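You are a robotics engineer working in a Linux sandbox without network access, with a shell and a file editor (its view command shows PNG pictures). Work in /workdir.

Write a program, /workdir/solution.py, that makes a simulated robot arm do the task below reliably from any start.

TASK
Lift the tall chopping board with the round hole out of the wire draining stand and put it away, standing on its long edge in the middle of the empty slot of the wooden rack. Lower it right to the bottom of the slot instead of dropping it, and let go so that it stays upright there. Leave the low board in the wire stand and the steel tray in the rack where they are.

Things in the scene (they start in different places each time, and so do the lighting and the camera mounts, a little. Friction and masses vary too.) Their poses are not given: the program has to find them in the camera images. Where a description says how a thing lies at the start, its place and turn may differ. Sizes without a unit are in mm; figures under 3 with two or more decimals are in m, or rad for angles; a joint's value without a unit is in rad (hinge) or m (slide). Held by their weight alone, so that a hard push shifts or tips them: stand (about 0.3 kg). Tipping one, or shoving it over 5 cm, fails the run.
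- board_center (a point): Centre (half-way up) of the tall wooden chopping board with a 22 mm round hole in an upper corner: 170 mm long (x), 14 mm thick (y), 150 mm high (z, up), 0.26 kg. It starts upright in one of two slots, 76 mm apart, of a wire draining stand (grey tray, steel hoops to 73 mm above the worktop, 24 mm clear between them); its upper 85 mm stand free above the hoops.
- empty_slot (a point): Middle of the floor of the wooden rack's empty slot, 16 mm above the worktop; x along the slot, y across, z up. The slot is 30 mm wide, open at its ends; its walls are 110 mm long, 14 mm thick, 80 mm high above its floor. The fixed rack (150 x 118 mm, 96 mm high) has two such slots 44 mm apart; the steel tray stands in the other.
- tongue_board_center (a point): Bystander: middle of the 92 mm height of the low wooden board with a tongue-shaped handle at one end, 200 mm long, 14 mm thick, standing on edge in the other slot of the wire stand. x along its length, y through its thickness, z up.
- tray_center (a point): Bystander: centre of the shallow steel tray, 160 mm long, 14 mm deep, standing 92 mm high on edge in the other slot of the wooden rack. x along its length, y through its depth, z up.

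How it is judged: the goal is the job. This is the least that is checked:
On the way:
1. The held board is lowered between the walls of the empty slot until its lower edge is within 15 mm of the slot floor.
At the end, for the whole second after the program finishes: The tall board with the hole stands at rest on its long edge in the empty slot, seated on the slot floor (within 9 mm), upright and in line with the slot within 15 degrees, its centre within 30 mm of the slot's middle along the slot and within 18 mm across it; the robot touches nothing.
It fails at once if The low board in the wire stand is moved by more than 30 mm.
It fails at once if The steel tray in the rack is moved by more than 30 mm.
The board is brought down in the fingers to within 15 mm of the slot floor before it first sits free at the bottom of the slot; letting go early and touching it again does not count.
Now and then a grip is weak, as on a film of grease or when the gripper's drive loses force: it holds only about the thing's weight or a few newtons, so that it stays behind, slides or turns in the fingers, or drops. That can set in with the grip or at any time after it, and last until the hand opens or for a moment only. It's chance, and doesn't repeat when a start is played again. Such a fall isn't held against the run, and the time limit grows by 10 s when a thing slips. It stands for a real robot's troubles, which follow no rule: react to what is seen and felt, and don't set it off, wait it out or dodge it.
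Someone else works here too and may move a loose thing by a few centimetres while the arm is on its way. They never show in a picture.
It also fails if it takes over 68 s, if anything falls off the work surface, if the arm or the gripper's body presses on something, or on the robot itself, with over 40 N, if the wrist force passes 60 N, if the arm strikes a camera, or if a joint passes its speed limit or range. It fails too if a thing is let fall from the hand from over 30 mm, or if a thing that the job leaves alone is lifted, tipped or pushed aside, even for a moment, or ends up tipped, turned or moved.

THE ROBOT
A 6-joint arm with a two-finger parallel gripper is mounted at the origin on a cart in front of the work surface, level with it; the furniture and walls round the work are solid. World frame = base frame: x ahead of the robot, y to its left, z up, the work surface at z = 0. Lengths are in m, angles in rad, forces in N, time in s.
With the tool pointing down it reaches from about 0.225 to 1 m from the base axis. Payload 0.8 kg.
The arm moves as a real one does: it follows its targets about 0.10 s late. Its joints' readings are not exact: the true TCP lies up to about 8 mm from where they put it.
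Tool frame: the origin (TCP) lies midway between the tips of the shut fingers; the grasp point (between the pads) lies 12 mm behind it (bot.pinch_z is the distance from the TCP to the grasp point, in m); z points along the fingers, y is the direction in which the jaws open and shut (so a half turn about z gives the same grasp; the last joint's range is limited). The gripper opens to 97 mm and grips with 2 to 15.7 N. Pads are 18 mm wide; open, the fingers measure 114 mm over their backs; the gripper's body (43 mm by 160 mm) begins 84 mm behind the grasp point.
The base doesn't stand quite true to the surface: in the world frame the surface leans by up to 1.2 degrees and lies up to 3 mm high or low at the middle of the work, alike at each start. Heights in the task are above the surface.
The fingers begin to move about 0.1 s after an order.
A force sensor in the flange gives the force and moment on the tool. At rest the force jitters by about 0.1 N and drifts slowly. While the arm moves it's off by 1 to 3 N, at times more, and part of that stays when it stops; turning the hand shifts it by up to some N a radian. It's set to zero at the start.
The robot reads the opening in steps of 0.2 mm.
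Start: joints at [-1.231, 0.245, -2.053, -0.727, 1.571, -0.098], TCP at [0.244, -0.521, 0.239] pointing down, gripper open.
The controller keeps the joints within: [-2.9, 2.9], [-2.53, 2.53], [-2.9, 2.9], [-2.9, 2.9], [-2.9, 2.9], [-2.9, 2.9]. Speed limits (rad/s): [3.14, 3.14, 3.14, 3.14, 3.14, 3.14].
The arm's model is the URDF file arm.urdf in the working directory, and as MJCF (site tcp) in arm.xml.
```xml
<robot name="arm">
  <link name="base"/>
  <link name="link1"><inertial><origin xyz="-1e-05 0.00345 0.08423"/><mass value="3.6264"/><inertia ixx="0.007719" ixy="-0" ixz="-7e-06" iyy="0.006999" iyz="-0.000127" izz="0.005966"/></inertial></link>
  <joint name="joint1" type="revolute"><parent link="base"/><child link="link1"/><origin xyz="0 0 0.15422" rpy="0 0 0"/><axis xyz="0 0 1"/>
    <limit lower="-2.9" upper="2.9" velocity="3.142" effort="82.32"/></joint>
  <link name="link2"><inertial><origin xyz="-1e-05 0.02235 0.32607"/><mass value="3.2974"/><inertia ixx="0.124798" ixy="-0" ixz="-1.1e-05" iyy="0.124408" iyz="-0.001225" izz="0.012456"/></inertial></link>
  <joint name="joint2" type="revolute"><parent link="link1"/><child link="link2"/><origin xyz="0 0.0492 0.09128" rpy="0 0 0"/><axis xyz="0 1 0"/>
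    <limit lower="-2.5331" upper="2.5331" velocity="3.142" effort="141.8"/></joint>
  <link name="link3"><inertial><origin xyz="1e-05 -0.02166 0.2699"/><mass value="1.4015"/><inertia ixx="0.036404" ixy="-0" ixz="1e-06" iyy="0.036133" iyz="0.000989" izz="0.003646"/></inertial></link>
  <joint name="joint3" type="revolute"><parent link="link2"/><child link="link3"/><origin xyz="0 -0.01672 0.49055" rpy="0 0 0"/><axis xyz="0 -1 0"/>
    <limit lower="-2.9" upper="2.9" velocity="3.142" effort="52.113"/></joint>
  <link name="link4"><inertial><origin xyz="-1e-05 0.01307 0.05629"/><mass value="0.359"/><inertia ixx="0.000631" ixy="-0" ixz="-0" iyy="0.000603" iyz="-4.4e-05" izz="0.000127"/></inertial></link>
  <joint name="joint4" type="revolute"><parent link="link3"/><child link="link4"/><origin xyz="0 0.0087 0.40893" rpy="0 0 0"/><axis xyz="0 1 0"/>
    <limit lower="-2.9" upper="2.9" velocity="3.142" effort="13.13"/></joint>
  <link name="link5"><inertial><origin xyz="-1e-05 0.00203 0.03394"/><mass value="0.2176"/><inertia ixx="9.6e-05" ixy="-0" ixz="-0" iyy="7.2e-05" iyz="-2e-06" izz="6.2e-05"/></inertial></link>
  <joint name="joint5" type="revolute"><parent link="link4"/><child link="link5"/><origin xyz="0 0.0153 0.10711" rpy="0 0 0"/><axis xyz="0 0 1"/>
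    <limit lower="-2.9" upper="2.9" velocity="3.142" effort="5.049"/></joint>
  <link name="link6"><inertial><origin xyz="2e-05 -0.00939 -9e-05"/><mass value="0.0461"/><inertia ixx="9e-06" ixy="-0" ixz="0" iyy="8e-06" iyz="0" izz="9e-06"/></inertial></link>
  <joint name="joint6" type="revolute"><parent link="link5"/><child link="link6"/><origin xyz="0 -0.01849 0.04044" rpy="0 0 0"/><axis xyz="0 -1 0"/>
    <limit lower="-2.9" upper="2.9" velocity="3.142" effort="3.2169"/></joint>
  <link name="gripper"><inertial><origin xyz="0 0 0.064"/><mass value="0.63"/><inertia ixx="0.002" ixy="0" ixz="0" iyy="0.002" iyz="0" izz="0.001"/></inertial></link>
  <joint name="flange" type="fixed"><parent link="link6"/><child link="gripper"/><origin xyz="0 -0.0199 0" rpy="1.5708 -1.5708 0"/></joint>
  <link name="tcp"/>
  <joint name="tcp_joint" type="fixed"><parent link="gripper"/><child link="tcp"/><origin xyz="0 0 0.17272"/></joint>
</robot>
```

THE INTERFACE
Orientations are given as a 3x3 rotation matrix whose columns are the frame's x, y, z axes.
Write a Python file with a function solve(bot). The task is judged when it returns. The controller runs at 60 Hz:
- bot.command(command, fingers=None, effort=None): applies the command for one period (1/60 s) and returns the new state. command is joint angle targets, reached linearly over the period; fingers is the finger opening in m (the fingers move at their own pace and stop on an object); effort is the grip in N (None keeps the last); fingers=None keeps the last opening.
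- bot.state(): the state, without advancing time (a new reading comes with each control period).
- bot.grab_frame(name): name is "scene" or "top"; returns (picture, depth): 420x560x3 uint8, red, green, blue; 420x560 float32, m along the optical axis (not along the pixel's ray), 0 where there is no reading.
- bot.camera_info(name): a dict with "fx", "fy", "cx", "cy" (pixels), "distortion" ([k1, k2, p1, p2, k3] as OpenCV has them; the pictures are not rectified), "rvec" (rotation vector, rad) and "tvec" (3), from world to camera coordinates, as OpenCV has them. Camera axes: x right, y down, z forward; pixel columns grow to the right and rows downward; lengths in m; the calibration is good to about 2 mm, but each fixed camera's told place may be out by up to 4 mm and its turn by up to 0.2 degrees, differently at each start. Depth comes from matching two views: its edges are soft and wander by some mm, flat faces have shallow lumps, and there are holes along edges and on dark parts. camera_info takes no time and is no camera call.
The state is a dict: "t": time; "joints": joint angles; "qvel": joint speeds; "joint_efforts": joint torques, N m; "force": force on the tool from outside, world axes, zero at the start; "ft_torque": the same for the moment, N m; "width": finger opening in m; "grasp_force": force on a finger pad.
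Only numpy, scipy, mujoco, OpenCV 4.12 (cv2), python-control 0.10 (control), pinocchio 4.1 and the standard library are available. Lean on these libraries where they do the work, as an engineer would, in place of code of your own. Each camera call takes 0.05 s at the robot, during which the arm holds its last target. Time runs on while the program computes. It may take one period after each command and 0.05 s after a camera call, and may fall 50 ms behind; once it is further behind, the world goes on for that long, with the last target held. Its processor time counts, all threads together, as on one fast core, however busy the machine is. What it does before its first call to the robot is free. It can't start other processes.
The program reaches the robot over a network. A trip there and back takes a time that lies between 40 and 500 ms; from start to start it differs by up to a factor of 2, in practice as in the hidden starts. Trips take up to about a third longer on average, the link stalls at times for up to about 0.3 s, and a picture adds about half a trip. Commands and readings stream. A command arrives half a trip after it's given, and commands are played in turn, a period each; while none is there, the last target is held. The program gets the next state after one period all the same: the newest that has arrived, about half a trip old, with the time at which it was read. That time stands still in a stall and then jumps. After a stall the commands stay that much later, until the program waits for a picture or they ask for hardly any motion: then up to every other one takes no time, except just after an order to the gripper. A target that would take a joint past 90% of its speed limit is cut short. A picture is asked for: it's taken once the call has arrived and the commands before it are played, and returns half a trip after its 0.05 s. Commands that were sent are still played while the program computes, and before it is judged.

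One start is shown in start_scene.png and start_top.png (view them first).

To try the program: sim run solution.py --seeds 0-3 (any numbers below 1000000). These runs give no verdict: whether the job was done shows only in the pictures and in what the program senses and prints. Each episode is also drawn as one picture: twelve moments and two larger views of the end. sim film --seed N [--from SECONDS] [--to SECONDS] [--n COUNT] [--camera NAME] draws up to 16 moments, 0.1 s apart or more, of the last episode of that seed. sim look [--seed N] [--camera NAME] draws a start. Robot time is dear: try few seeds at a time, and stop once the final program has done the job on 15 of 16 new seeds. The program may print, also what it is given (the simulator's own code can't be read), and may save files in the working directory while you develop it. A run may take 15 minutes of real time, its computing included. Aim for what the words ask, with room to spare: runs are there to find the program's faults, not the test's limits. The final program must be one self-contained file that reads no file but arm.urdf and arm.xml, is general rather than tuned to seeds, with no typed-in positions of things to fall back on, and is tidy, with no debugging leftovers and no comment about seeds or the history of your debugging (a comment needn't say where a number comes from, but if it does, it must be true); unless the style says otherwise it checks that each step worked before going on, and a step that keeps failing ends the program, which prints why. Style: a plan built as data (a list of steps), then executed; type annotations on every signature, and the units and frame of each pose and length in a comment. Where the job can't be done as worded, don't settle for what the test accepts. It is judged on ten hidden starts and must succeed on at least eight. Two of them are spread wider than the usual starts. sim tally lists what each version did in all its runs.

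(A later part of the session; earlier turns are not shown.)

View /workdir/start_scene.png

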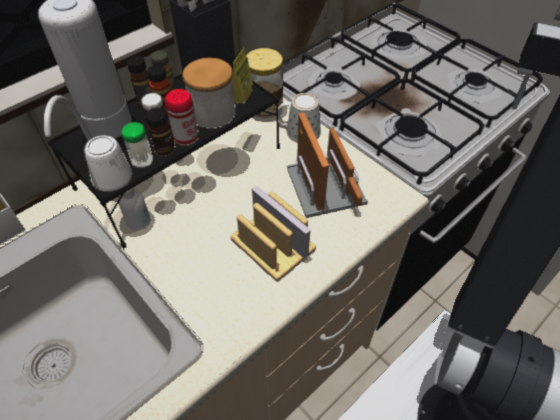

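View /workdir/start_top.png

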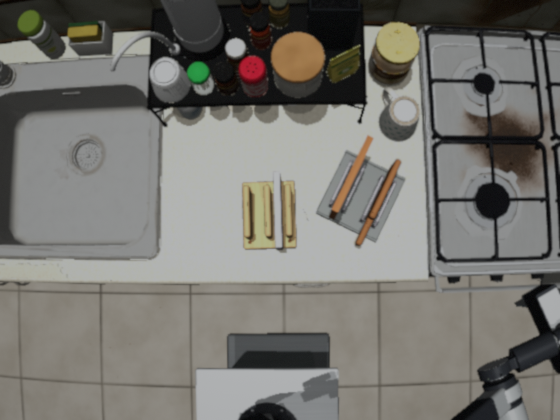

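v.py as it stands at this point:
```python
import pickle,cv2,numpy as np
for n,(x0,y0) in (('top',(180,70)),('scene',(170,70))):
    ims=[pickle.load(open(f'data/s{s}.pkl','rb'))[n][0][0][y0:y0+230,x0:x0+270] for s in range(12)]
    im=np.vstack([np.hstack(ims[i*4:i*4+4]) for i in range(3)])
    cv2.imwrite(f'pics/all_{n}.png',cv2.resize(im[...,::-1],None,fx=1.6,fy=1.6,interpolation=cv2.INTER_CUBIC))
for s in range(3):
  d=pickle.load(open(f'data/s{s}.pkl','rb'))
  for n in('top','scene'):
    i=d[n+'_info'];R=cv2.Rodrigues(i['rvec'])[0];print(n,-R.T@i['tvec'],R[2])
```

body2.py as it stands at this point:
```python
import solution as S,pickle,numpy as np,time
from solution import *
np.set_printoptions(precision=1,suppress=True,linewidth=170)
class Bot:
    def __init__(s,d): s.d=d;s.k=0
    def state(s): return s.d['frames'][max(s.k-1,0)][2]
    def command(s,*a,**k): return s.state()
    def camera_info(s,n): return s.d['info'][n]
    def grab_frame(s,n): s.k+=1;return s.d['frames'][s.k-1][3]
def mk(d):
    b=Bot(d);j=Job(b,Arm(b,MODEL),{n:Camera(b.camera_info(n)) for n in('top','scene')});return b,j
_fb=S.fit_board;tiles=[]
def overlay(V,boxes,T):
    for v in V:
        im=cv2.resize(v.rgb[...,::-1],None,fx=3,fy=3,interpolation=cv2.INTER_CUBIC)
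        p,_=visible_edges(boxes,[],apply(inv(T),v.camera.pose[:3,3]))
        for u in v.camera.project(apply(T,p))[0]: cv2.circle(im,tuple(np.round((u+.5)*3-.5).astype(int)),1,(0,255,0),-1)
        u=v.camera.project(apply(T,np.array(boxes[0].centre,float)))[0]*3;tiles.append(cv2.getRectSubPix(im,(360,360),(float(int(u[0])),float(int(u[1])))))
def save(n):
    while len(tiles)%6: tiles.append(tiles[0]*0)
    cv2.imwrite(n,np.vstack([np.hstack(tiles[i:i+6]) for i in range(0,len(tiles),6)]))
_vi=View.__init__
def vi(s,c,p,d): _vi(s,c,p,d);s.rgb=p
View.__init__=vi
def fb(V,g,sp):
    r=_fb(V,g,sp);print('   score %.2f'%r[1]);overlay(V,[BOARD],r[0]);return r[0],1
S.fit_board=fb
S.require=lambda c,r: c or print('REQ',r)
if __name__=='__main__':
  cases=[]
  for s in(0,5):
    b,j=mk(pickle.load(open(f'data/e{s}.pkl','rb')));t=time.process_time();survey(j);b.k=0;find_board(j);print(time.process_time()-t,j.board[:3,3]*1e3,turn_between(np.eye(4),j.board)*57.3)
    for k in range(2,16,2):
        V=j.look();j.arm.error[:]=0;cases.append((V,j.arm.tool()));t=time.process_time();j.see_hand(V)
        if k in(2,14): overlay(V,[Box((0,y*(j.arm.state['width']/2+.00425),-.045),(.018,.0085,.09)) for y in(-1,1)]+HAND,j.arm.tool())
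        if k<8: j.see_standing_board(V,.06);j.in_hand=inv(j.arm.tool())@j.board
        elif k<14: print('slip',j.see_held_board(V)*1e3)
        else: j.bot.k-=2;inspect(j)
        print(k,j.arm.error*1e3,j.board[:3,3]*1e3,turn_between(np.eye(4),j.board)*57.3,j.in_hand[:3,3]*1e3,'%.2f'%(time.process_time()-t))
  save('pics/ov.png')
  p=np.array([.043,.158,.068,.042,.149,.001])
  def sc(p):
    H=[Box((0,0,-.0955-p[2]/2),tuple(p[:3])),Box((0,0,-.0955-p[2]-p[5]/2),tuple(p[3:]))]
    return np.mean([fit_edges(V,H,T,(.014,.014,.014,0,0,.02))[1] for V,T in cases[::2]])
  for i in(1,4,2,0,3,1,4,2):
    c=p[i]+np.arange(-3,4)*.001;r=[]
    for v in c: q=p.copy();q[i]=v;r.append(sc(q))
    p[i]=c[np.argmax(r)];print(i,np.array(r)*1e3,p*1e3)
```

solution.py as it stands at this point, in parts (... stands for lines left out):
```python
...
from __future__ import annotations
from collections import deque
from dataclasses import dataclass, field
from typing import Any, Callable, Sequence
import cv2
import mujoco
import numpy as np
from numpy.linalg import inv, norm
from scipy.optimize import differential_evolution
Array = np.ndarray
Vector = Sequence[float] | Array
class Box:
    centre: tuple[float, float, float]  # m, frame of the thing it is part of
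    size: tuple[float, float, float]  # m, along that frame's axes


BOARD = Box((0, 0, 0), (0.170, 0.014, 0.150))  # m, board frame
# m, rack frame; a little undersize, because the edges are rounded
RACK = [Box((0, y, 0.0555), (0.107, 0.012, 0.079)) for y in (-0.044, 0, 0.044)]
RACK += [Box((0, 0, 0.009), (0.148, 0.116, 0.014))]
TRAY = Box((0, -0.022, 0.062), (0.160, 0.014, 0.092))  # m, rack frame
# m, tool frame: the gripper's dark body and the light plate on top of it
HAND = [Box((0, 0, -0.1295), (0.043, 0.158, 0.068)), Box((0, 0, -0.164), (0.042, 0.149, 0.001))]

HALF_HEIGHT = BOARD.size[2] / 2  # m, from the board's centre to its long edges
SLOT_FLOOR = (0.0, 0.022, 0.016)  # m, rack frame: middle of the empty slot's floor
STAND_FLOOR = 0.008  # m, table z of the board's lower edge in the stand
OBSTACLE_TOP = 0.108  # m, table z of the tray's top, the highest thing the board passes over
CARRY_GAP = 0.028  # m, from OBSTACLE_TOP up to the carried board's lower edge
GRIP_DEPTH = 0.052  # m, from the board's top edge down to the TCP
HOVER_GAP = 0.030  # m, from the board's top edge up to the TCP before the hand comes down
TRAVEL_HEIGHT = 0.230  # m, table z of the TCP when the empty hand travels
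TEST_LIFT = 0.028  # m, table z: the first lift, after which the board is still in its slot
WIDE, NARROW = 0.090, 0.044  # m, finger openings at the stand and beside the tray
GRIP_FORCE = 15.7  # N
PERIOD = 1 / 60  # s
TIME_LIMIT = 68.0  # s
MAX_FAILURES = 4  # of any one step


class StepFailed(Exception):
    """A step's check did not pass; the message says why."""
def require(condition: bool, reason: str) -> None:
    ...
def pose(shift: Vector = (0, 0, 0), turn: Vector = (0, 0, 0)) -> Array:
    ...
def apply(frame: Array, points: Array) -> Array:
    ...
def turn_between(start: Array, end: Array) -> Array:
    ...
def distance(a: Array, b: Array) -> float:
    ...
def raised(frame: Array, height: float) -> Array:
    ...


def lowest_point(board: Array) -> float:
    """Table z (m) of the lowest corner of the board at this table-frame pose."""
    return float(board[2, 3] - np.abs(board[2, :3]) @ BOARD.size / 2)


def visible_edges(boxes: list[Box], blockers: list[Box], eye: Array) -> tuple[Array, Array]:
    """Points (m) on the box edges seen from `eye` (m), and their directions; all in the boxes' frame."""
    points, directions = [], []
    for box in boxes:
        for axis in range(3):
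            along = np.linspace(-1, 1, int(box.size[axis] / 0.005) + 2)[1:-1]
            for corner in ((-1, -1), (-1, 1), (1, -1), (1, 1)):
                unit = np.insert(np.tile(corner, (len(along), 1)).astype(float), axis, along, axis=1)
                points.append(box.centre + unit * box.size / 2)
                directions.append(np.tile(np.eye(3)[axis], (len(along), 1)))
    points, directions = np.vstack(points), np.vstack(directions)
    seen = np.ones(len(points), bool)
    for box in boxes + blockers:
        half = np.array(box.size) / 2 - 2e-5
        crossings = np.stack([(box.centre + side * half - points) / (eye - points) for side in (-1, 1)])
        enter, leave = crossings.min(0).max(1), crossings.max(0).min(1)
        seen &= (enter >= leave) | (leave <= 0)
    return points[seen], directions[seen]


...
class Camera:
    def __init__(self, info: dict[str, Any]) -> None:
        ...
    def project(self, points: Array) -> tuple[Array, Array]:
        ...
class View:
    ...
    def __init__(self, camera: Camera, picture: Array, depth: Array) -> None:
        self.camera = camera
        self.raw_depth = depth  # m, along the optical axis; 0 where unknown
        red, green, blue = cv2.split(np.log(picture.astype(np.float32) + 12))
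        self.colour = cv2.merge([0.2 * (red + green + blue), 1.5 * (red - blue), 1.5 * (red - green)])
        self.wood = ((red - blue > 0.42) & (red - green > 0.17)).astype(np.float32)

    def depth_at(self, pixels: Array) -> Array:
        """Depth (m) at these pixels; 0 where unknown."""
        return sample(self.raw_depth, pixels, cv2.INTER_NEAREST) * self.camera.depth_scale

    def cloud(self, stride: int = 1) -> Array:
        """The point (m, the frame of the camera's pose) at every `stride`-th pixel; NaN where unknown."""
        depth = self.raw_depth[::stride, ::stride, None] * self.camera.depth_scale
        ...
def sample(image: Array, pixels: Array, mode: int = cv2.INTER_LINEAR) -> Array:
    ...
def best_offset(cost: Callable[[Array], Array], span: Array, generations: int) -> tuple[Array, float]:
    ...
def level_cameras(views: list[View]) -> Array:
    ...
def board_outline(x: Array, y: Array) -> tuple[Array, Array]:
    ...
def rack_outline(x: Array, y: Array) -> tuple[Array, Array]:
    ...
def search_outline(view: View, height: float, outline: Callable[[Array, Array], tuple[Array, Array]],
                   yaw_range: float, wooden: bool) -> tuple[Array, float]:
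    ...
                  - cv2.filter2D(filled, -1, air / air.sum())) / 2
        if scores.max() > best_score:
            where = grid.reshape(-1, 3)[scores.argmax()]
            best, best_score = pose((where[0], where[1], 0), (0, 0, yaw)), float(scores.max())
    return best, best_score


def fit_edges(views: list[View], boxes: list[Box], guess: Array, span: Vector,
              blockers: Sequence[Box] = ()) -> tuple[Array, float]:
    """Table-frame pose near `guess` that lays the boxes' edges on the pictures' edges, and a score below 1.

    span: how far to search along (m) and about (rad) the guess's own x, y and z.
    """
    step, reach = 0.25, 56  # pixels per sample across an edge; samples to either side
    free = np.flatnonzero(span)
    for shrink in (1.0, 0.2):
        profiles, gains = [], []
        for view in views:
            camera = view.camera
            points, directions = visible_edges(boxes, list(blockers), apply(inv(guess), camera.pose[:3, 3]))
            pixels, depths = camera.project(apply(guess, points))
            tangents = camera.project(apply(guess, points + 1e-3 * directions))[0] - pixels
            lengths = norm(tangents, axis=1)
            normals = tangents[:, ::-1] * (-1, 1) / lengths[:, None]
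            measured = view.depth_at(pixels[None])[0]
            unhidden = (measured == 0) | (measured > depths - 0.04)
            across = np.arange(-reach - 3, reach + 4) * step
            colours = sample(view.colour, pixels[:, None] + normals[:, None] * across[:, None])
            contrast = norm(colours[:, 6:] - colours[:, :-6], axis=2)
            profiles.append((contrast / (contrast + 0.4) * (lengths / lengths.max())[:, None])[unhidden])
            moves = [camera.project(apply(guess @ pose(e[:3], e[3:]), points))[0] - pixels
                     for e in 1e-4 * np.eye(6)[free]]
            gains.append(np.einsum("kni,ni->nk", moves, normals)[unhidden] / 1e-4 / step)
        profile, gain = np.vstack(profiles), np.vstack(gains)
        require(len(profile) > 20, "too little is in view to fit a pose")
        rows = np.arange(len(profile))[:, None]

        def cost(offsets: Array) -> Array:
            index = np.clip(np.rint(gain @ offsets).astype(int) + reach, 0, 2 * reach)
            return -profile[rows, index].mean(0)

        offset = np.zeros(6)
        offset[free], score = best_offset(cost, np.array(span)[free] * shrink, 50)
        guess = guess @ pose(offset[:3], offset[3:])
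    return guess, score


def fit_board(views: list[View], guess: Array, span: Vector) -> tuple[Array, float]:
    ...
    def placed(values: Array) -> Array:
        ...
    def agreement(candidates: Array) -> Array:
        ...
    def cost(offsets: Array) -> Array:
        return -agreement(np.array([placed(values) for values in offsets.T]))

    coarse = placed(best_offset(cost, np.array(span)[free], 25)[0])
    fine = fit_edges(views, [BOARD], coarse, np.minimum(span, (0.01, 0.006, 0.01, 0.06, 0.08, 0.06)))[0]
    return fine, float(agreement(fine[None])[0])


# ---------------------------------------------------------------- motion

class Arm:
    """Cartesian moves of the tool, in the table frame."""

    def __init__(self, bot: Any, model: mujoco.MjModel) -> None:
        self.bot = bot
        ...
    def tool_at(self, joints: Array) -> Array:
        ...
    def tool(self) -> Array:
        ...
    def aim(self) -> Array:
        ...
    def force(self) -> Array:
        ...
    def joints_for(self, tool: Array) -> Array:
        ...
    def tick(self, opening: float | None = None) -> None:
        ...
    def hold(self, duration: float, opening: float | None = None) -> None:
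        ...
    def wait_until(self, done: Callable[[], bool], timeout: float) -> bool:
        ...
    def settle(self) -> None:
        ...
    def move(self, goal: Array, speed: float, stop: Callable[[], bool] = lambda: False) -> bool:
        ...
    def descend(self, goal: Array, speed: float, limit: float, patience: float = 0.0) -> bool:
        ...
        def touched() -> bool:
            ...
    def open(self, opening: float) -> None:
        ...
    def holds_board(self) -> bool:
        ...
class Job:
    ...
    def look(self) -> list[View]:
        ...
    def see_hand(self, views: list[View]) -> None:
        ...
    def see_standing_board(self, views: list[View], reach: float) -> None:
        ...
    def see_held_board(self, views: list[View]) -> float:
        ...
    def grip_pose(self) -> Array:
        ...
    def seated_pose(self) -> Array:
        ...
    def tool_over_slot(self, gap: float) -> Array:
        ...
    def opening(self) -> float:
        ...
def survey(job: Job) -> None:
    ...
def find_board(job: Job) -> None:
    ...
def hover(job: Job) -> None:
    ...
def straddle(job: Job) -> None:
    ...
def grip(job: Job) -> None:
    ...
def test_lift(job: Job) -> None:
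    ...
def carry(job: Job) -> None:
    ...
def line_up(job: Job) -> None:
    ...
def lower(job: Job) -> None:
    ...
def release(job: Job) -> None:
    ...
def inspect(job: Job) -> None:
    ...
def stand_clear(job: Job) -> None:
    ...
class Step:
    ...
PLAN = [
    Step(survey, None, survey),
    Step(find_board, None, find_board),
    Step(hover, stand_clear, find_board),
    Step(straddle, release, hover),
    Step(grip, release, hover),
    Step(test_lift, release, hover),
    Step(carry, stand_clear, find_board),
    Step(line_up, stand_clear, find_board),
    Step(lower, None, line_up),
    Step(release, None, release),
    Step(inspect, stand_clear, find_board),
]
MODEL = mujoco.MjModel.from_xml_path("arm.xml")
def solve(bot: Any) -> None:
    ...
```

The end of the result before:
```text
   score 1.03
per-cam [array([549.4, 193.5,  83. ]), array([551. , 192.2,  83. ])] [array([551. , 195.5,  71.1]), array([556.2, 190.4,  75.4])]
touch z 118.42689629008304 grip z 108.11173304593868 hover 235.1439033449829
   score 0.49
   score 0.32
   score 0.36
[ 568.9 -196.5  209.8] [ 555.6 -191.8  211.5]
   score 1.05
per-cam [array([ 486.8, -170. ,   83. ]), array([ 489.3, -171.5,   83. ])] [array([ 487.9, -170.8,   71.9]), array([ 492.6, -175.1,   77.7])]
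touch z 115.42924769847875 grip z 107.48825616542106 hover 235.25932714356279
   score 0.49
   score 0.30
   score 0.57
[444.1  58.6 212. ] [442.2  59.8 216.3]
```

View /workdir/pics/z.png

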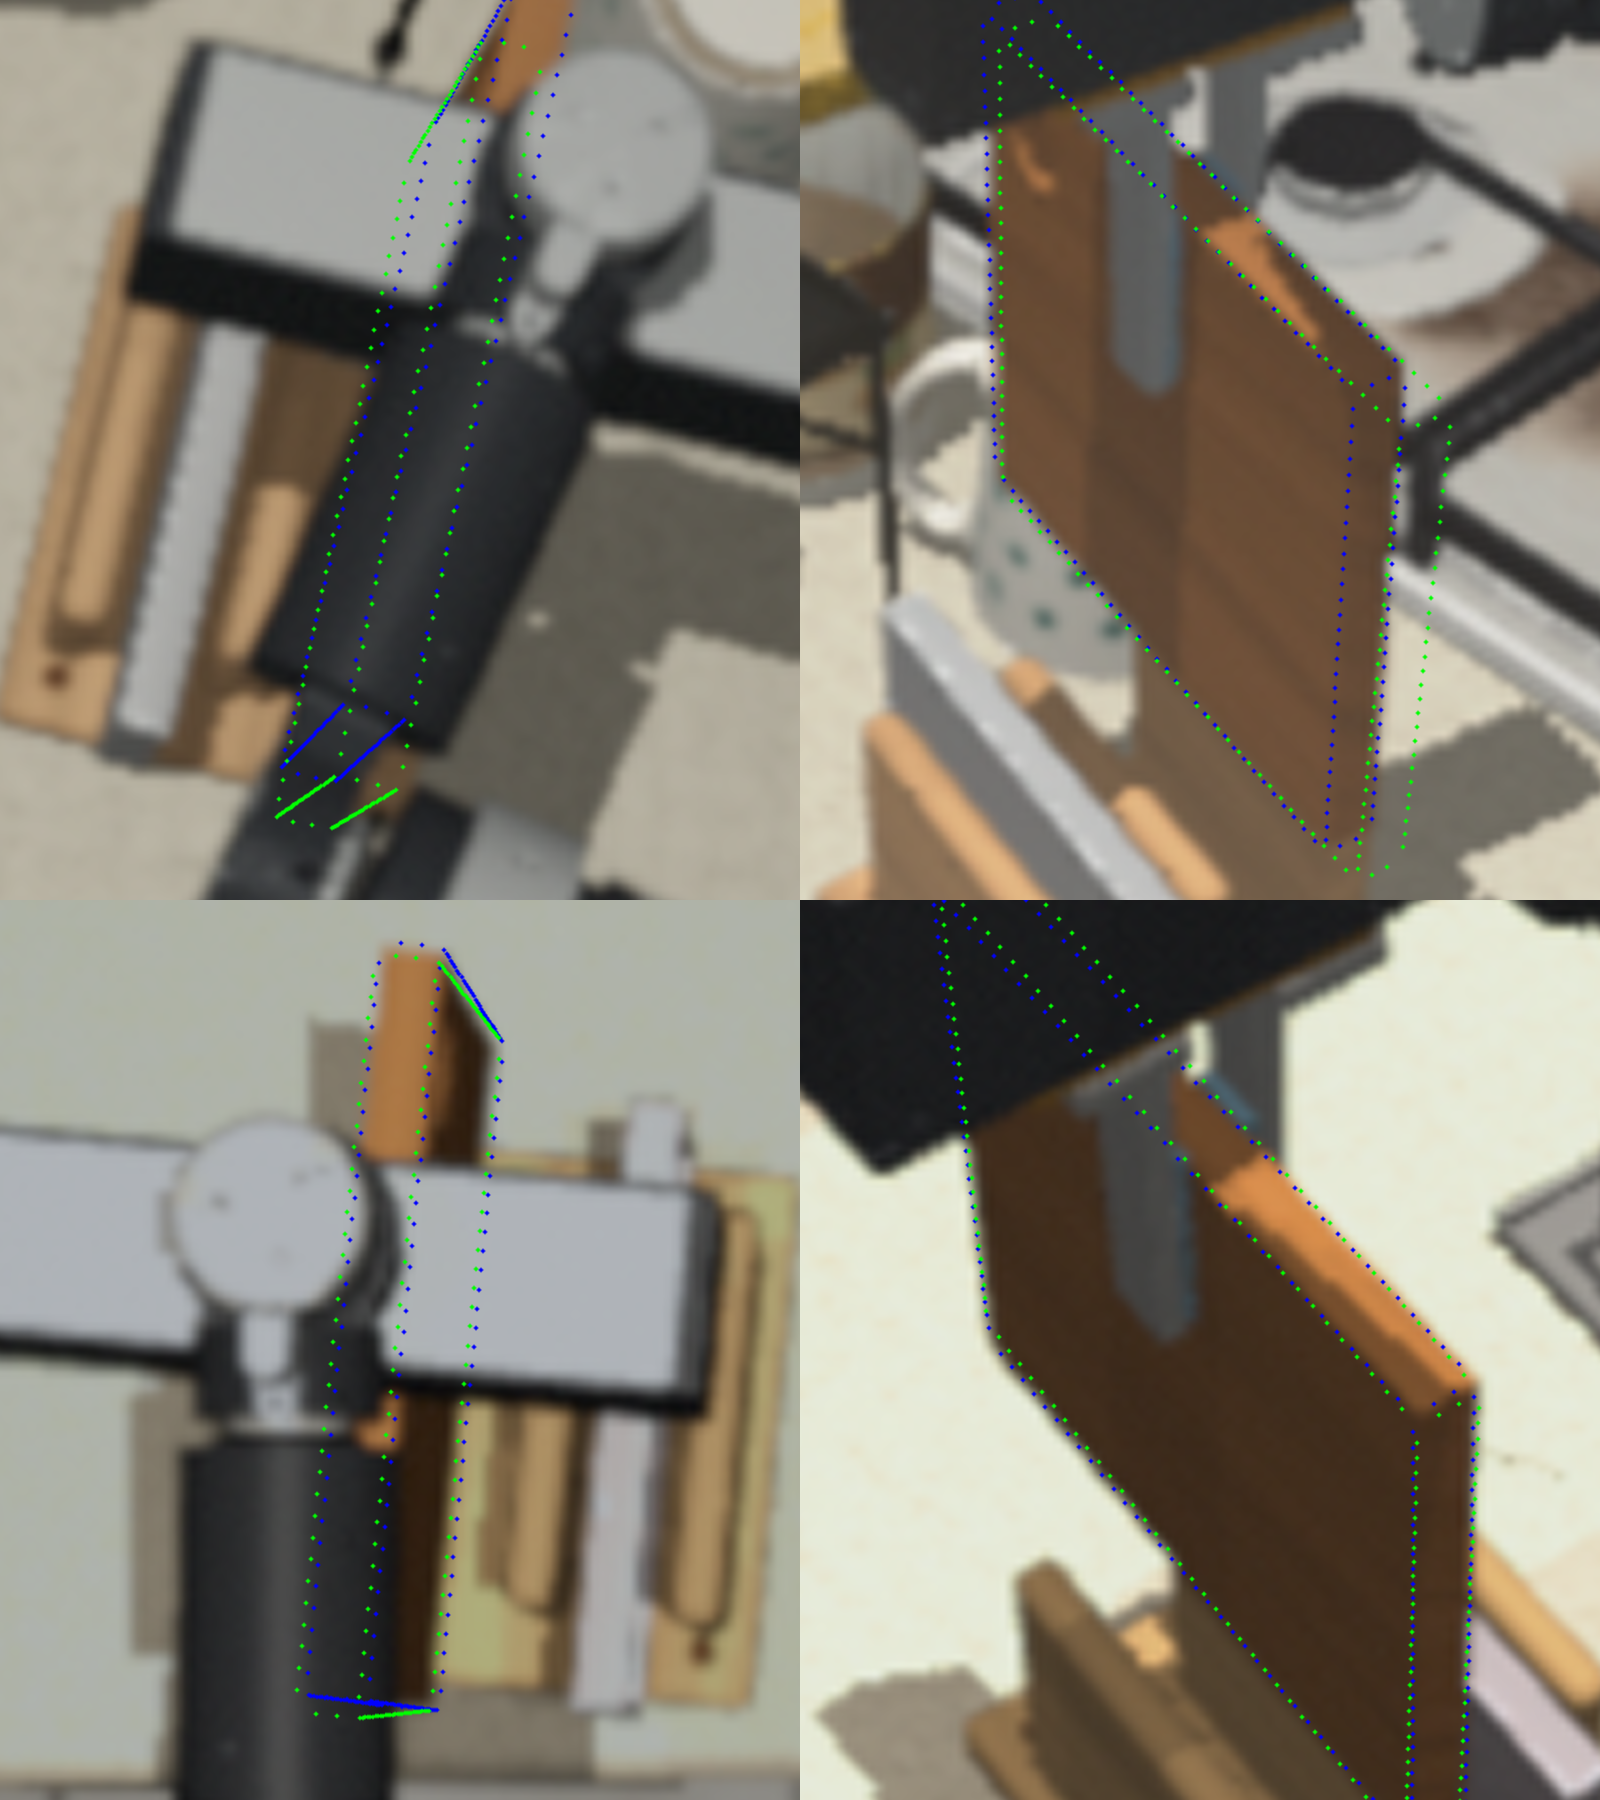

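```bash
cd /workdir; python3 - <<'E'
import re
s=open('solution.py').read()
def rep(a,b):
    global s
    assert s.count(a)==1,a
    s=s.replace(a,b)
def between(a,b,new):
    global s
    i=s.index(a);j=s.index(b,i);s=s[:i]+new+s[j:]
rep('''def visible_edges(''','''def screened(points: Array, eye: Array, boxes: list[Box]) -> Array:
    """Which points (m) have a box between them and `eye` (m); all in the boxes' frame."""
    result = np.zeros(len(points), bool)
    for box in boxes:
        half = np.array(box.size) / 2 - 2e-5
        crossings = np.stack([(box.centre + side * half - points) / (eye - points) for side in (-1, 1)])
        enter, leave = crossings.min(0).max(1), crossings.max(0).min(1)
        result |= (enter < leave) & (leave > 0)
    return result


def visible_edges(''')
between("    seen = np.ones(len(points), bool)","    return points[seen]","    seen = ~screened(points, eye, boxes + blockers)\n")
rep("int(box.size[axis] / 0.005) + 2","int(box.size[axis] / 0.004) + 2")
between("        red, green, blue = cv2.split","\n    def depth_at",'''        red, green, blue = cv2.split(picture.astype(np.float32) + 12)
        self.colour = cv2.merge([(red + green + blue) / 3, 2 * (red - blue), 2 * (red - green)])
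        self.wood = ((red > 1.5 * blue) & (red > 1.18 * green)).astype(np.float32)
''')
between("def fit_edges(","# ---------------------------------------------------------------- motion",'''def edge_evidence(view: View, boxes: list[Box], blockers: list[Box], guess: Array, free: Array,
                  above: float) -> tuple[Array, Array]:
    """For each visible edge point: how edge-like the picture is along its normal, and how it moves there.

    guess: the boxes' table-frame pose. free: indices of the pose's free freedoms. above: table z (m) below which
    points are left out. Returns the profiles and their shift (samples) per m or rad of each freedom.
    """
    camera = view.camera
    eye = apply(inv(guess), camera.pose[:3, 3])  # m, boxes' frame
    points, directions = visible_edges(boxes, blockers, eye)
    pixels, depths = camera.project(apply(guess, points))
    sideways = np.cross(directions, points - eye)
    weights = norm(sideways, axis=1) / norm(points - eye, axis=1)  # foreshortening
    sideways /= norm(sideways, axis=1, keepdims=True)
    tangents = camera.project(apply(guess, points + 1e-3 * directions))[0] - pixels
    normals = tangents[:, ::-1] * (-1, 1) / norm(tangents, axis=1, keepdims=True)
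    normals *= np.sign(((camera.project(apply(guess, points + 1e-3 * sideways))[0] - pixels) * normals).sum(1))[:, None]
    lines = pixels[:, None] + normals[:, None] * (np.arange(-EDGE_REACH, EDGE_REACH + 1) * EDGE_STEP)[:, None]
    apart = 0.75 * normals[:, None]  # pixels
    ahead, behind = sample(view.colour, lines + apart), sample(view.colour, lines - apart)
    contrast = norm(ahead - behind, axis=2) / ahead[..., 0].mean(1, keepdims=True)
    profiles = contrast / (contrast + 0.7) * weights[:, None]
    if boxes == [BOARD]:
        for side in (-1, 1):
            on_board = screened(2 * (points + side * 0.002 * sideways) - eye, eye, boxes)
            profiles[on_board] *= sample(view.wood, lines + 2 * side * apart)[on_board]
    moves = [camera.project(apply(guess @ pose(e[:3], e[3:]), points))[0] - pixels for e in 1e-4 * np.eye(6)[free]]
    gains = np.einsum("kni,ni->nk", moves, normals) / 1e-4 / EDGE_STEP
    measured = view.depth_at(pixels[None])[0]
    usable = ((measured == 0) | (measured > depths - 0.04)) & (apply(guess, points)[:, 2] > above)
    return profiles[usable], gains[usable]


def fit_edges(views: list[View], boxes: list[Box], guess: Array, span: Vector,
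              blockers: Sequence[Box] = (), above: float = -np.inf) -> tuple[Array, float]:
    """Table-frame pose near `guess` that lays the boxes' edges on the pictures' edges, and a score below 1.

    span: how far to search along (m) and about (rad) the guess's own x, y and z.
    above: table z (m) below which the boxes are taken to be hidden.
    """
    free = np.flatnonzero(span)
    for shrink in (1.0, 0.2):
        evidence = [edge_evidence(view, boxes, list(blockers), guess, free, above) for view in views]
        profiles, gains = (np.vstack(part) for part in zip(*evidence))
        if len(profiles) < 20:
            return guess, 0.0
        rows = np.arange(len(profiles))[:, None]

        def cost(offsets: Array) -> Array:
            index = np.clip(np.rint(gains @ offsets).astype(int) + EDGE_REACH, 0, 2 * EDGE_REACH)
            return -profiles[rows, index].mean(0)

        offset = np.zeros(6)
        offset[free], score = best_offset(cost, np.array(span)[free] * shrink, 50)
        guess = guess @ pose(offset[:3], offset[3:])
    return guess, score


def fit_board(views: list[View], guess: Array, span: Vector, above: float = -np.inf) -> tuple[Array, float]:
    """Table-frame pose of the board near `guess`, and a score that is positive if it is there.

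    A wide search on depth and colour, then a narrow one on edges. span, above: as for fit_edges.
    """
    free = np.flatnonzero(span)
    half = np.array(BOARD.size) / 2 - 0.002  # m
    x, z = (a.ravel() for a in np.meshgrid(np.linspace(-1, 1, 13), np.linspace(-1, 1, 11)))
    faces = []  # m, board frame: for each view, points on the broad face turned to it
    for view in views:
        side = np.sign(apply(inv(guess), view.camera.pose[:3, 3])[1])
        faces.append(half * np.column_stack([x, np.full(len(x), side), z]))

    def placed(values: Array) -> Array:
        offset = np.zeros(6)
        offset[free] = values
        return guess @ pose(offset[:3], offset[3:])

    def agreement(candidates: Array) -> Array:
        total = np.zeros(len(candidates))
        for view, face in zip(views, faces):
            points = face @ candidates[:, :3, :3].transpose(0, 2, 1) + candidates[:, None, :3, 3]
            pixels, depths = view.camera.project(points)
            measured, wood = view.depth_at(pixels), sample(view.wood, pixels)
            beyond = np.where(measured > 0, measured - depths, 0.015)  # m
            exposed = np.clip(beyond / 0.015 + 2, 0, 1) * (points[..., 2] > above)
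            total += (exposed * (wood * (1 + np.exp(-(beyond / 0.02) ** 2)) - 1)).mean(1)
        return total

    def cost(offsets: Array) -> Array:
        return -agreement(np.array([placed(values) for values in offsets.T]))

    coarse = placed(best_offset(cost, np.array(span)[free], 30)[0])
    narrow = np.minimum(span, (0.012, 0.006, 0.012, 0.06, 0.08, 0.06))
    fits = [fit_edges(views, [BOARD], start, narrow, above=above) for start in (guess, coarse)]
    scores = agreement(np.array([fit for fit, _ in fits])) + [2 * edges for _, edges in fits]
    return fits[scores.argmax()][0], float(scores.max())


''')
rep("PERIOD = 1 / 60","EDGE_STEP, EDGE_REACH = 0.25, 56  # pixels per sample across an edge; samples to either side of it\nPERIOD = 1 / 60")
rep("(0.043, 0.158, 0.068)","(0.042, 0.158, 0.068)")
open('solution.py','w').write(s)
E
cat > chk2.py <<'E'
from body2 import *
rng=np.random.default_rng(0)
for s in range(12):
    d=pickle.load(open(f'data/s{s}.pkl','rb'));D=dict(info={n:d[n+'_info'] for n in('top','scene')},frames=[(n,0,d['state'],d[n][k]) for k in(0,1) for n in('top','scene')])
    b,j=mk(D);survey(j);find_board(j);b.k=0;V=j.look();g=j.board.copy();g[2,3]=.083
    f=[fit_edges([v],[BOARD],g,(.005,.005,0,0,0,.03))[0][:3,3]*1e3 for v in V]
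    print(s,j.board[:3,3]*1e3,turn_between(np.eye(4),j.board)*57.3,f[0]-f[1],[fit_edges([v],[BOARD],g,(.01,.01,.01,0,0,.03))[0][2,3]*1e3 for v in V])
for s in(0,5):
    d=pickle.load(open(f'data/e{s}.pkl','rb'));b,j=mk(d);survey(j);b.k=0;find_board(j)
    for k in (2,4,6,8,10):
        b.k=k;V=j.look();j.see_hand(V)
        if k<8: j.see_standing_board(V,.02);j.in_hand=inv(j.arm.tool())@j.board;sp=np.array((.06,.06,0,.1,0,.3));pp=np.array((.035,.035,0,0,0,.15))
        else: sp=np.array((0.03, 0.002, 0.045, 0, 0.4, 0));pp=sp*.7
        P=j.arm.tool()@j.in_hand;r=[]
        for i in range(6):
            e=rng.uniform(-1,1,6)*pp*(i>0);T,sc=body2_fb(V,P@pose(e[:3],e[3:]),sp);X=inv(P)@T;r.append([*X[:3,3]*1e3,*turn_between(np.eye(4),X)*57.3,sc*10])
        print(s,k,j.arm.error*1e3,j.in_hand[:3,3]*1e3);print(np.array(r))
E
sed -i 's/^S.fit_board=fb/S.fit_board=fb;body2_fb=_fb/; s/def fb(V,g,sp):/def fb(V,g,sp,*a,**k):/; s/r=_fb(V,g,sp);print(.   score %.2f.%r\[1\]);/r=_fb(V,g,sp,*a,**k);/' body2.py; OMP_NUM_THREADS=1 python3 chk2.py
```

```text
0 [547.5 194.   86.2] [0.8 0.9 6. ] [ 1.5  1.6 -0. ] [np.float64(73.77431606275061), np.float64(71.85881615543053)]
1 [ 478.7 -198.1   82.9] [ -0.6  -0.  -21.7] [-1.3  0.5 -0. ] [np.float64(77.74576099040239), np.float64(78.7070956137422)]
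2 [554.4  86.3  89.3] [  0.1  -0.4 -14.1] [-0.3  2.5 -0. ] [np.float64(73.93017378586624), np.float64(73.84409872294927)]
3 [ 546.8 -129.7   86. ] [ -0.5  -0.2 -15.4] [-0.7  1.8 -0. ] [np.float64(80.26792534764192), np.float64(81.497519933908)]
4 [483.   13.6  83.2] [  0.7   0.2 -15.1] [0.6 0.1 0. ] [np.float64(74.7157252817741), np.float64(71.97989245918863)]
5 [ 488.3 -170.    85.4] [-0.8 -0.  -6.6] [-1.4  1.7 -0. ] [np.float64(71.28139375255995), np.float64(76.11861182725205)]
6 [480.2  83.   86.7] [-0.2  0.5 -0.5] [-2.5  2.6  0. ] [np.float64(71.39021653241018), np.float64(75.63199376926364)]
7 [ 551.9 -116.6   85.1] [-0.3  0.4 10.1] [ 0.  2. -0.] [np.float64(71.1178194168526), np.float64(90.73189895268962)]
8 [580.3 144.8  79.9] [-0.2 -0.2 -0.8] [ 0.9 -1.3  0. ] [np.float64(71.01836459250408), np.float64(71.53000884337976)]
9 [ 543.  -213.    84.7] [-2.1 -0.7 26.2] [-1.4  1.5 -0.1] [np.float64(77.2392996192783), np.float64(80.38898103547326)]
10 [455.8 -21.4  86.9] [ -0.2   0.4 -16.1] [ 0.3  1.4 -0. ] [np.float64(71.59105384266772), np.float64(82.70313948060792)]
11 [ 457.6 -135.5   84.3] [-0.4 -0.1  0.1] [-0.2  0.8 -0. ] [np.float64(73.05746155707494), np.float64(80.83457133218995)]
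0 2 [0.1 3.4 8.1] [ -5.4   1.1 110.9]
[[ 2.3 -1.8 -0.  -1.5 -0.   0.3 11.2]
 [ 0.5 -0.3 -0.1 -0.1  0.2  0.1  9.9]
 [ 0.5 -0.2 -0.1 -0.1 -0.  -0.1  9.9]
 [ 0.5 -0.4 -0.1 -0.1 -0.1 -0.1  9.9]
 [ 2.3 -1.9 -0.  -1.4 -0.   0.1 11.1]
 [ 2.4 -1.9  0.  -1.4  0.   0.4 11.2]]
0 4 [-0.9  3.   8. ] [-2.4  2.5 29.8]
[[-0.8  0.1  0.  -0.   0.  -0.   8.5]
 [ 0.3  0.   0.   0.  -0.   0.1  8.8]
 [-0.9 -0.1 -0.  -0.1  0.1 -0.1  8.5]
 [-0.2  0.1 -0.  -0.1  0.1  0.1  8.5]
 [ 0.1 -0.1  0.  -0.  -0.   0.   8.6]
 [-0.8  0.1 -0.  -0.1 -0.   0.   8.4]]
0 6 [-1.3  3.4  9.1] [-2.5  0.4 30.8]
[[ 0.1  0.1 -0.  -0.1  0.   0.1  7.1]
 [ 0.1  0.2  0.  -0.1  0.   0.2  7. ]
 [ 0.   0.1  0.   0.   0.   0.3  7.1]
 [-0.4  0.2 -0.   0.1 -0.   0.1  7. ]
 [ 0.3 -0.   0.   0.1 -0.   0.1  6.8]
 [ 0.2  0.1 -0.   0.1  0.   0.   7. ]]
0 8 [-1.2  3.6  9.3] [-2.5  0.4 30.8]
[[ 2.3 -0.6  2.9  0.  -3.2 -0.   9.4]
 [ 3.3 -0.8  3.9  0.  -3.6  0.   9. ]
 [ 3.4 -0.9  3.6  0.  -3.4 -0.   9.1]
 [ 2.5 -0.5  1.4  0.  -2.4 -0.   9.4]
 [ 2.1 -0.3  2.4  0.  -2.9 -0.   9.6]
 [ 3.2 -0.9  3.6  0.  -3.5 -0.   9.1]]
0 10 [1.8 3.2 5.3] [-2.5  0.4 30.8]
[[ 3.2 -0.5 -0.2 -0.  -2.  -0.   9.7]
 [ 3.3 -0.5 -0.4 -0.  -2.3 -0.   9.6]
 [ 2.   0.1  0.4  0.  -2.2 -0.   9.5]
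 [ 3.2 -0.4 -0.5  0.  -2.  -0.   9.5]
 [ 2.5 -0.2 -0.1 -0.  -2.3  0.   9.6]
 [ 2.7 -0.1  0.2  0.  -2.1  0.   9.4]]
5 2 [3.4 4.8 8.8] [ -2.4   5.6 113.2]
[[-0.6  0.4  0.   0.1  0.  -0.2 10.2]
 [-0.5  0.3 -0.  -0.  -0.  -0.2 10.5]
 [-0.3  0.2 -0.  -0.  -0.  -0.  10.3]
 [-0.3  0.2  0.   0.1 -0.   0.  10.2]
 [-0.7  0.2  0.   0.1  0.  -0.1 10.4]
 [ 0.2 -0.1 -0.  -0.1  0.  -0.  10.7]]
5 4 [2.5 5.2 8.9] [-1.9  5.3 32. ]
[[-0.  -0.  -0.   0.2  0.  -0.1  9.6]
 [ 0.3 -0.1  0.   0.   0.   0.2  9.6]
 [ 0.  -0.2  0.  -0.  -0.   0.1  9.5]
 [ 0.  -0.1  0.  -0.  -0.1  0.1  9.6]
 [-0.  -0.1  0.  -0.  -0.  -0.   9.6]
 [-0.3 -0.   0.  -0.2  0.   0.   9.6]]
5 6 [2.3 5.3 9.4] [-1.3  0.6 32. ]
[[ 0.4 -0.1  0.  -0.1  0.   0.1  7.7]
 [ 0.1 -0.1 -0.  -0.2  0.   0.1  7.8]
 [ 0.1 -0.1 -0.  -0.   0.   0.1  7.7]
 [ 0.7 -0.1 -0.  -0.  -0.1  0.2  7.7]
 [ 0.3 -0.2 -0.   0.2 -0.   0.2  7.7]
 [ 0.4 -0.2 -0.   0.1 -0.   0.2  7.7]]
5 8 [2.9 5.2 9.2] [-1.3  0.6 32. ]
[[-0.9  0.2  0.1 -0.  -0.4 -0.   8.3]
 [-1.7  1.2 21.6 -0.   0.3 -0.   7.3]
 [-1.1  0.6  2.4 -0.  -1.   0.   8.3]
 [-1.3  0.6 20.7 -0.   0.6 -0.   7.4]
 [-1.7  0.1 -1.6 -0.   1.8  0.   7.8]
 [-2.1  1.3 21.7 -0.   0.1 -0.   7.2]]
5 10 [2.8 3.7 8.5] [-1.3  0.6 32. ]
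[[-2.4  0.9  3.3 -0.   0.1  0.   9.8]
 [-1.6  0.8  4.6 -0.  -2.   0.   9.2]
 [-1.7  0.7  4.5  0.  -2.1  0.   9.2]
 [-2.4  0.8  4.6 -0.  -3.   0.   9.3]
 [-1.6  0.7  4.5  0.  -2.   0.   9.2]
 [-2.   0.8  3.1 -0.  -0.2  0.   9.9]]
```

```bash
cd /workdir; python3 - <<'E'
s=open('solution.py').read()
def rep(a,b):
    global s
    assert s.count(a)==1,a
    s=s.replace(a,b)
rep("Box((0, y, 0.0555), (0.107, 0.012, 0.079))","Box((0, y, 0.055), (0.107, 0.012, 0.078))")
rep("lines + 2 * side * apart","lines + 2.7 * side * apart")
rep("""            total += (exposed * (wood * (1 + np.exp(-(beyond / 0.02) ** 2)) - 1)).mean(1)
""","""            see_through = np.clip(beyond / 0.03, 0, 1)
            match = wood * (1 - 1.3 * see_through ** 2) - (1 - wood) * (0.2 + 0.8 * np.minimum(2 * see_through, 1))
            total += (exposed * match).mean(1)
""")
open('solution.py','w').write(s)
E
sed -i 's/\[fit_edges(\[v\],\[BOARD\],g,(.01,.01,.01,0,0,.03))\[0\]\[2,3\]\*1e3 for v in V\]/np.array(&)/' chk2.py;  OMP_NUM_THREADS=1 python3 chk2.py
```

```text
0 [549.8 193.6  85. ] [0.3 0.9 6.2] [0.1 1.2 0. ] [72.9 74.1]
1 [ 478.4 -197.7   83.1] [ -0.6  -0.  -21.6] [-0.5 -0.2  0. ] [74.6 78.3]
2 [553.8  86.1  88.8] [ -0.1  -0.5 -15.1] [1.1 1.6 0. ] [71.9 73.4]
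3 [ 546.9 -129.6   85.5] [ -0.4  -0.3 -15.3] [-0.6  2.2 -0. ] [80.  83.4]
4 [482.8  13.2  83.8] [  0.5   0.5 -15.1] [ 1.9  0.2 -0. ] [72.4 71.8]
5 [ 489.8 -170.5   83.8] [-0.6  0.  -6.5] [-0.8  0.8 -0. ] [71.5 79.9]
6 [480.   83.3  87.1] [ 0.3  0.4 -0.2] [-1.2  1.8  0. ] [71.1 71.5]
7 [ 551.8 -116.2   86.8] [-0.4  0.6 10. ] [-1.4  3.1 -0. ] [72.2 74.2]
8 [580.3 144.6  79.4] [-0.2  0.4 -0.5] [ 2.3 -1.6 -0. ] [71.3 76.1]
9 [ 542.4 -212.5   84.9] [-1.6 -0.7 26.7] [-1.3  1.8 -0.1] [79.1 85.2]
10 [457.2 -21.6  84.2] [ -0.1  -0.  -15.9] [-0.1  0.9 -0. ] [73.1 80.4]
11 [ 457.9 -135.5   83.7] [-0.3  0.1  0. ] [-1.1  1.1 -0. ] [75.8 79.8]
0 2 [0.5 3.1 7.1] [ -1.9   2.7 111.3]
[[ 0.1 -0.  -0.   0.1 -0.   0.  14. ]
 [ 0.4 -0.1 -0.   0.2 -0.   0.1 13.7]
 [-0.2  0.  -0.   0.1 -0.  -0.1 13.9]
 [ 0.3 -0.  -0.   0.1 -0.  -0.  13.9]
 [-0.1  0.1 -0.   0.2 -0.   0.  13.7]
 [-0.   0.1 -0.   0.2  0.  -0.1 13.8]]
0 4 [-0.7  3.   7.8] [-0.7  2.6 31. ]
[[ 0.  -0.2  0.  -0.3 -0.   0.1 11.4]
 [ 0.5 -0.1 -0.  -0.2 -0.   0.1 11.2]
 [-0.2  0.2 -0.   0.   0.1 -0.1 11.1]
 [ 0.6 -0.2 -0.  -0.2  0.   0.1 11.2]
 [ 0.4  0.  -0.  -0.3 -0.   0.1 11.5]
 [ 0.5 -0.2 -0.  -0.2 -0.   0.1 11.3]]
0 6 [-0.6  3.2  7.6] [-0.3  0.2 30.8]
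[[-0.4 -0.  -0.   0.1  0.  -0.   9.6]
 [-0.5  0.  -0.  -0.  -0.  -0.   9.5]
 [-0.6 -0.1  0.   0.1  0.  -0.2  9.5]
 [-0.4 -0.2 -0.   0.1 -0.  -0.1  9.6]
 [-0.4 -0.2 -0.   0.2  0.  -0.2  9.5]
 [-0.6 -0.2 -0.   0.  -0.  -0.2  9.4]]
0 8 [-0.7  3.8  8. ] [-0.3  0.2 30.8]
[[-0.4 -0.5  0.1  0.   0.2  0.  12.9]
 [-0.1 -0.5 -0.7 -0.   0.2  0.  12.8]
 [ 0.  -0.3 -0.  -0.   0.1  0.  12.7]
 [ 0.1 -0.5 -0.4 -0.  -0.2  0.  12.6]
 [-0.1 -0.4  0.3 -0.   0.1  0.  12.8]
 [ 0.  -0.5 -0.5 -0.  -0.   0.  12.7]]
0 10 [2.3 2.6 4.8] [-0.3  0.2 30.8]
[[ 1.6 -1.4 -2.7 -0.  -0.   0.  10.7]
 [ 2.  -1.3 -2.6 -0.  -0.4  0.  10.7]
 [ 1.7 -1.3 -2.8  0.   0.   0.  10.6]
 [ 1.7 -1.1 -2.1  0.  -0.5  0.  10.6]
 [ 2.3 -1.6 -2.9  0.  -0.5  0.  10.9]
 [ 1.9 -1.3 -2.4 -0.  -0.2  0.  10.7]]
5 2 [3.3 5.  8.7] [ -2.    5.7 114.1]
[[ 0.3 -0.3 -0.   0.2  0.   0.  11.8]
 [ 0.3 -0.1  0.   0.2 -0.   0.2 11.6]
 [ 0.1 -0.2 -0.   0.3 -0.  -0.  11.9]
 [ 0.3 -0.1 -0.   0.2 -0.   0.1 11.6]
 [-0.   0.  -0.  -0.  -0.   0.  11.8]
 [ 0.2  0.1 -0.   0.2  0.   0.2 11.4]]
5 4 [2.3 5.4 9.3] [-0.9  5.9 33.5]
[[-0.1 -0.  -0.   0.1 -0.  -0.  11. ]
 [-0.2  0.   0.  -0.   0.   0.  11. ]
 [-0.   0.  -0.   0.3 -0.  -0.2 10.9]
 [ 0.4 -0.2  0.   0.  -0.   0.  11. ]
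 [-0.1 -0.2  0.   0.1  0.  -0.1 11. ]
 [ 0.2 -0.   0.  -0.1  0.  -0.2 11.1]]
5 6 [2.3 5.7 9.7] [-1.   1.2 33.3]
[[ 0.3  0.   0.   0.  -0.   0.1  9.7]
 [ 0.1 -0.  -0.   0.1  0.  -0.   9.8]
 [-0.1  0.1 -0.   0.2  0.1 -0.   9.7]
 [ 0.2  0.  -0.   0.  -0.  -0.   9.8]
 [ 0.1  0.  -0.  -0.  -0.   0.   9.8]
 [ 0.   0.1 -0.   0.2 -0.   0.   9.6]]
5 8 [2.8 5.4 9.6] [-1.   1.2 33.3]
[[-0.2  0.1  0.9 -0.  -0.5 -0.  10.2]
 [-0.2  0.3  0.6  0.  -0.4 -0.   9.9]
 [-0.2  0.3  0.4  0.  -0.5 -0.   9.9]
 [-0.2  0.4  1.3 -0.  -0.7 -0.  10. ]
 [ 0.   0.3  0.5 -0.  -0.4  0.   9.8]
 [ 0.5 -0.2 -0.2 -0.  -0.7 -0.  10.1]]
5 10 [3.1 3.7 8.7] [-1.   1.2 33.3]
[[-2.3  1.2  3.8  0.  -0.4  0.  12. ]
 [-2.1  1.   2.6 -0.  -0.   0.  12.3]
 [-2.   1.   3.  -0.  -0.3  0.  12.1]
 [-3.7  1.2  4.6 -0.  -4.2  0.  11.4]
 [-3.5  1.1  5.   0.  -3.9  0.  11.6]
 [-1.8  1.3  3.6  0.  -0.7  0.  11.9]]
```

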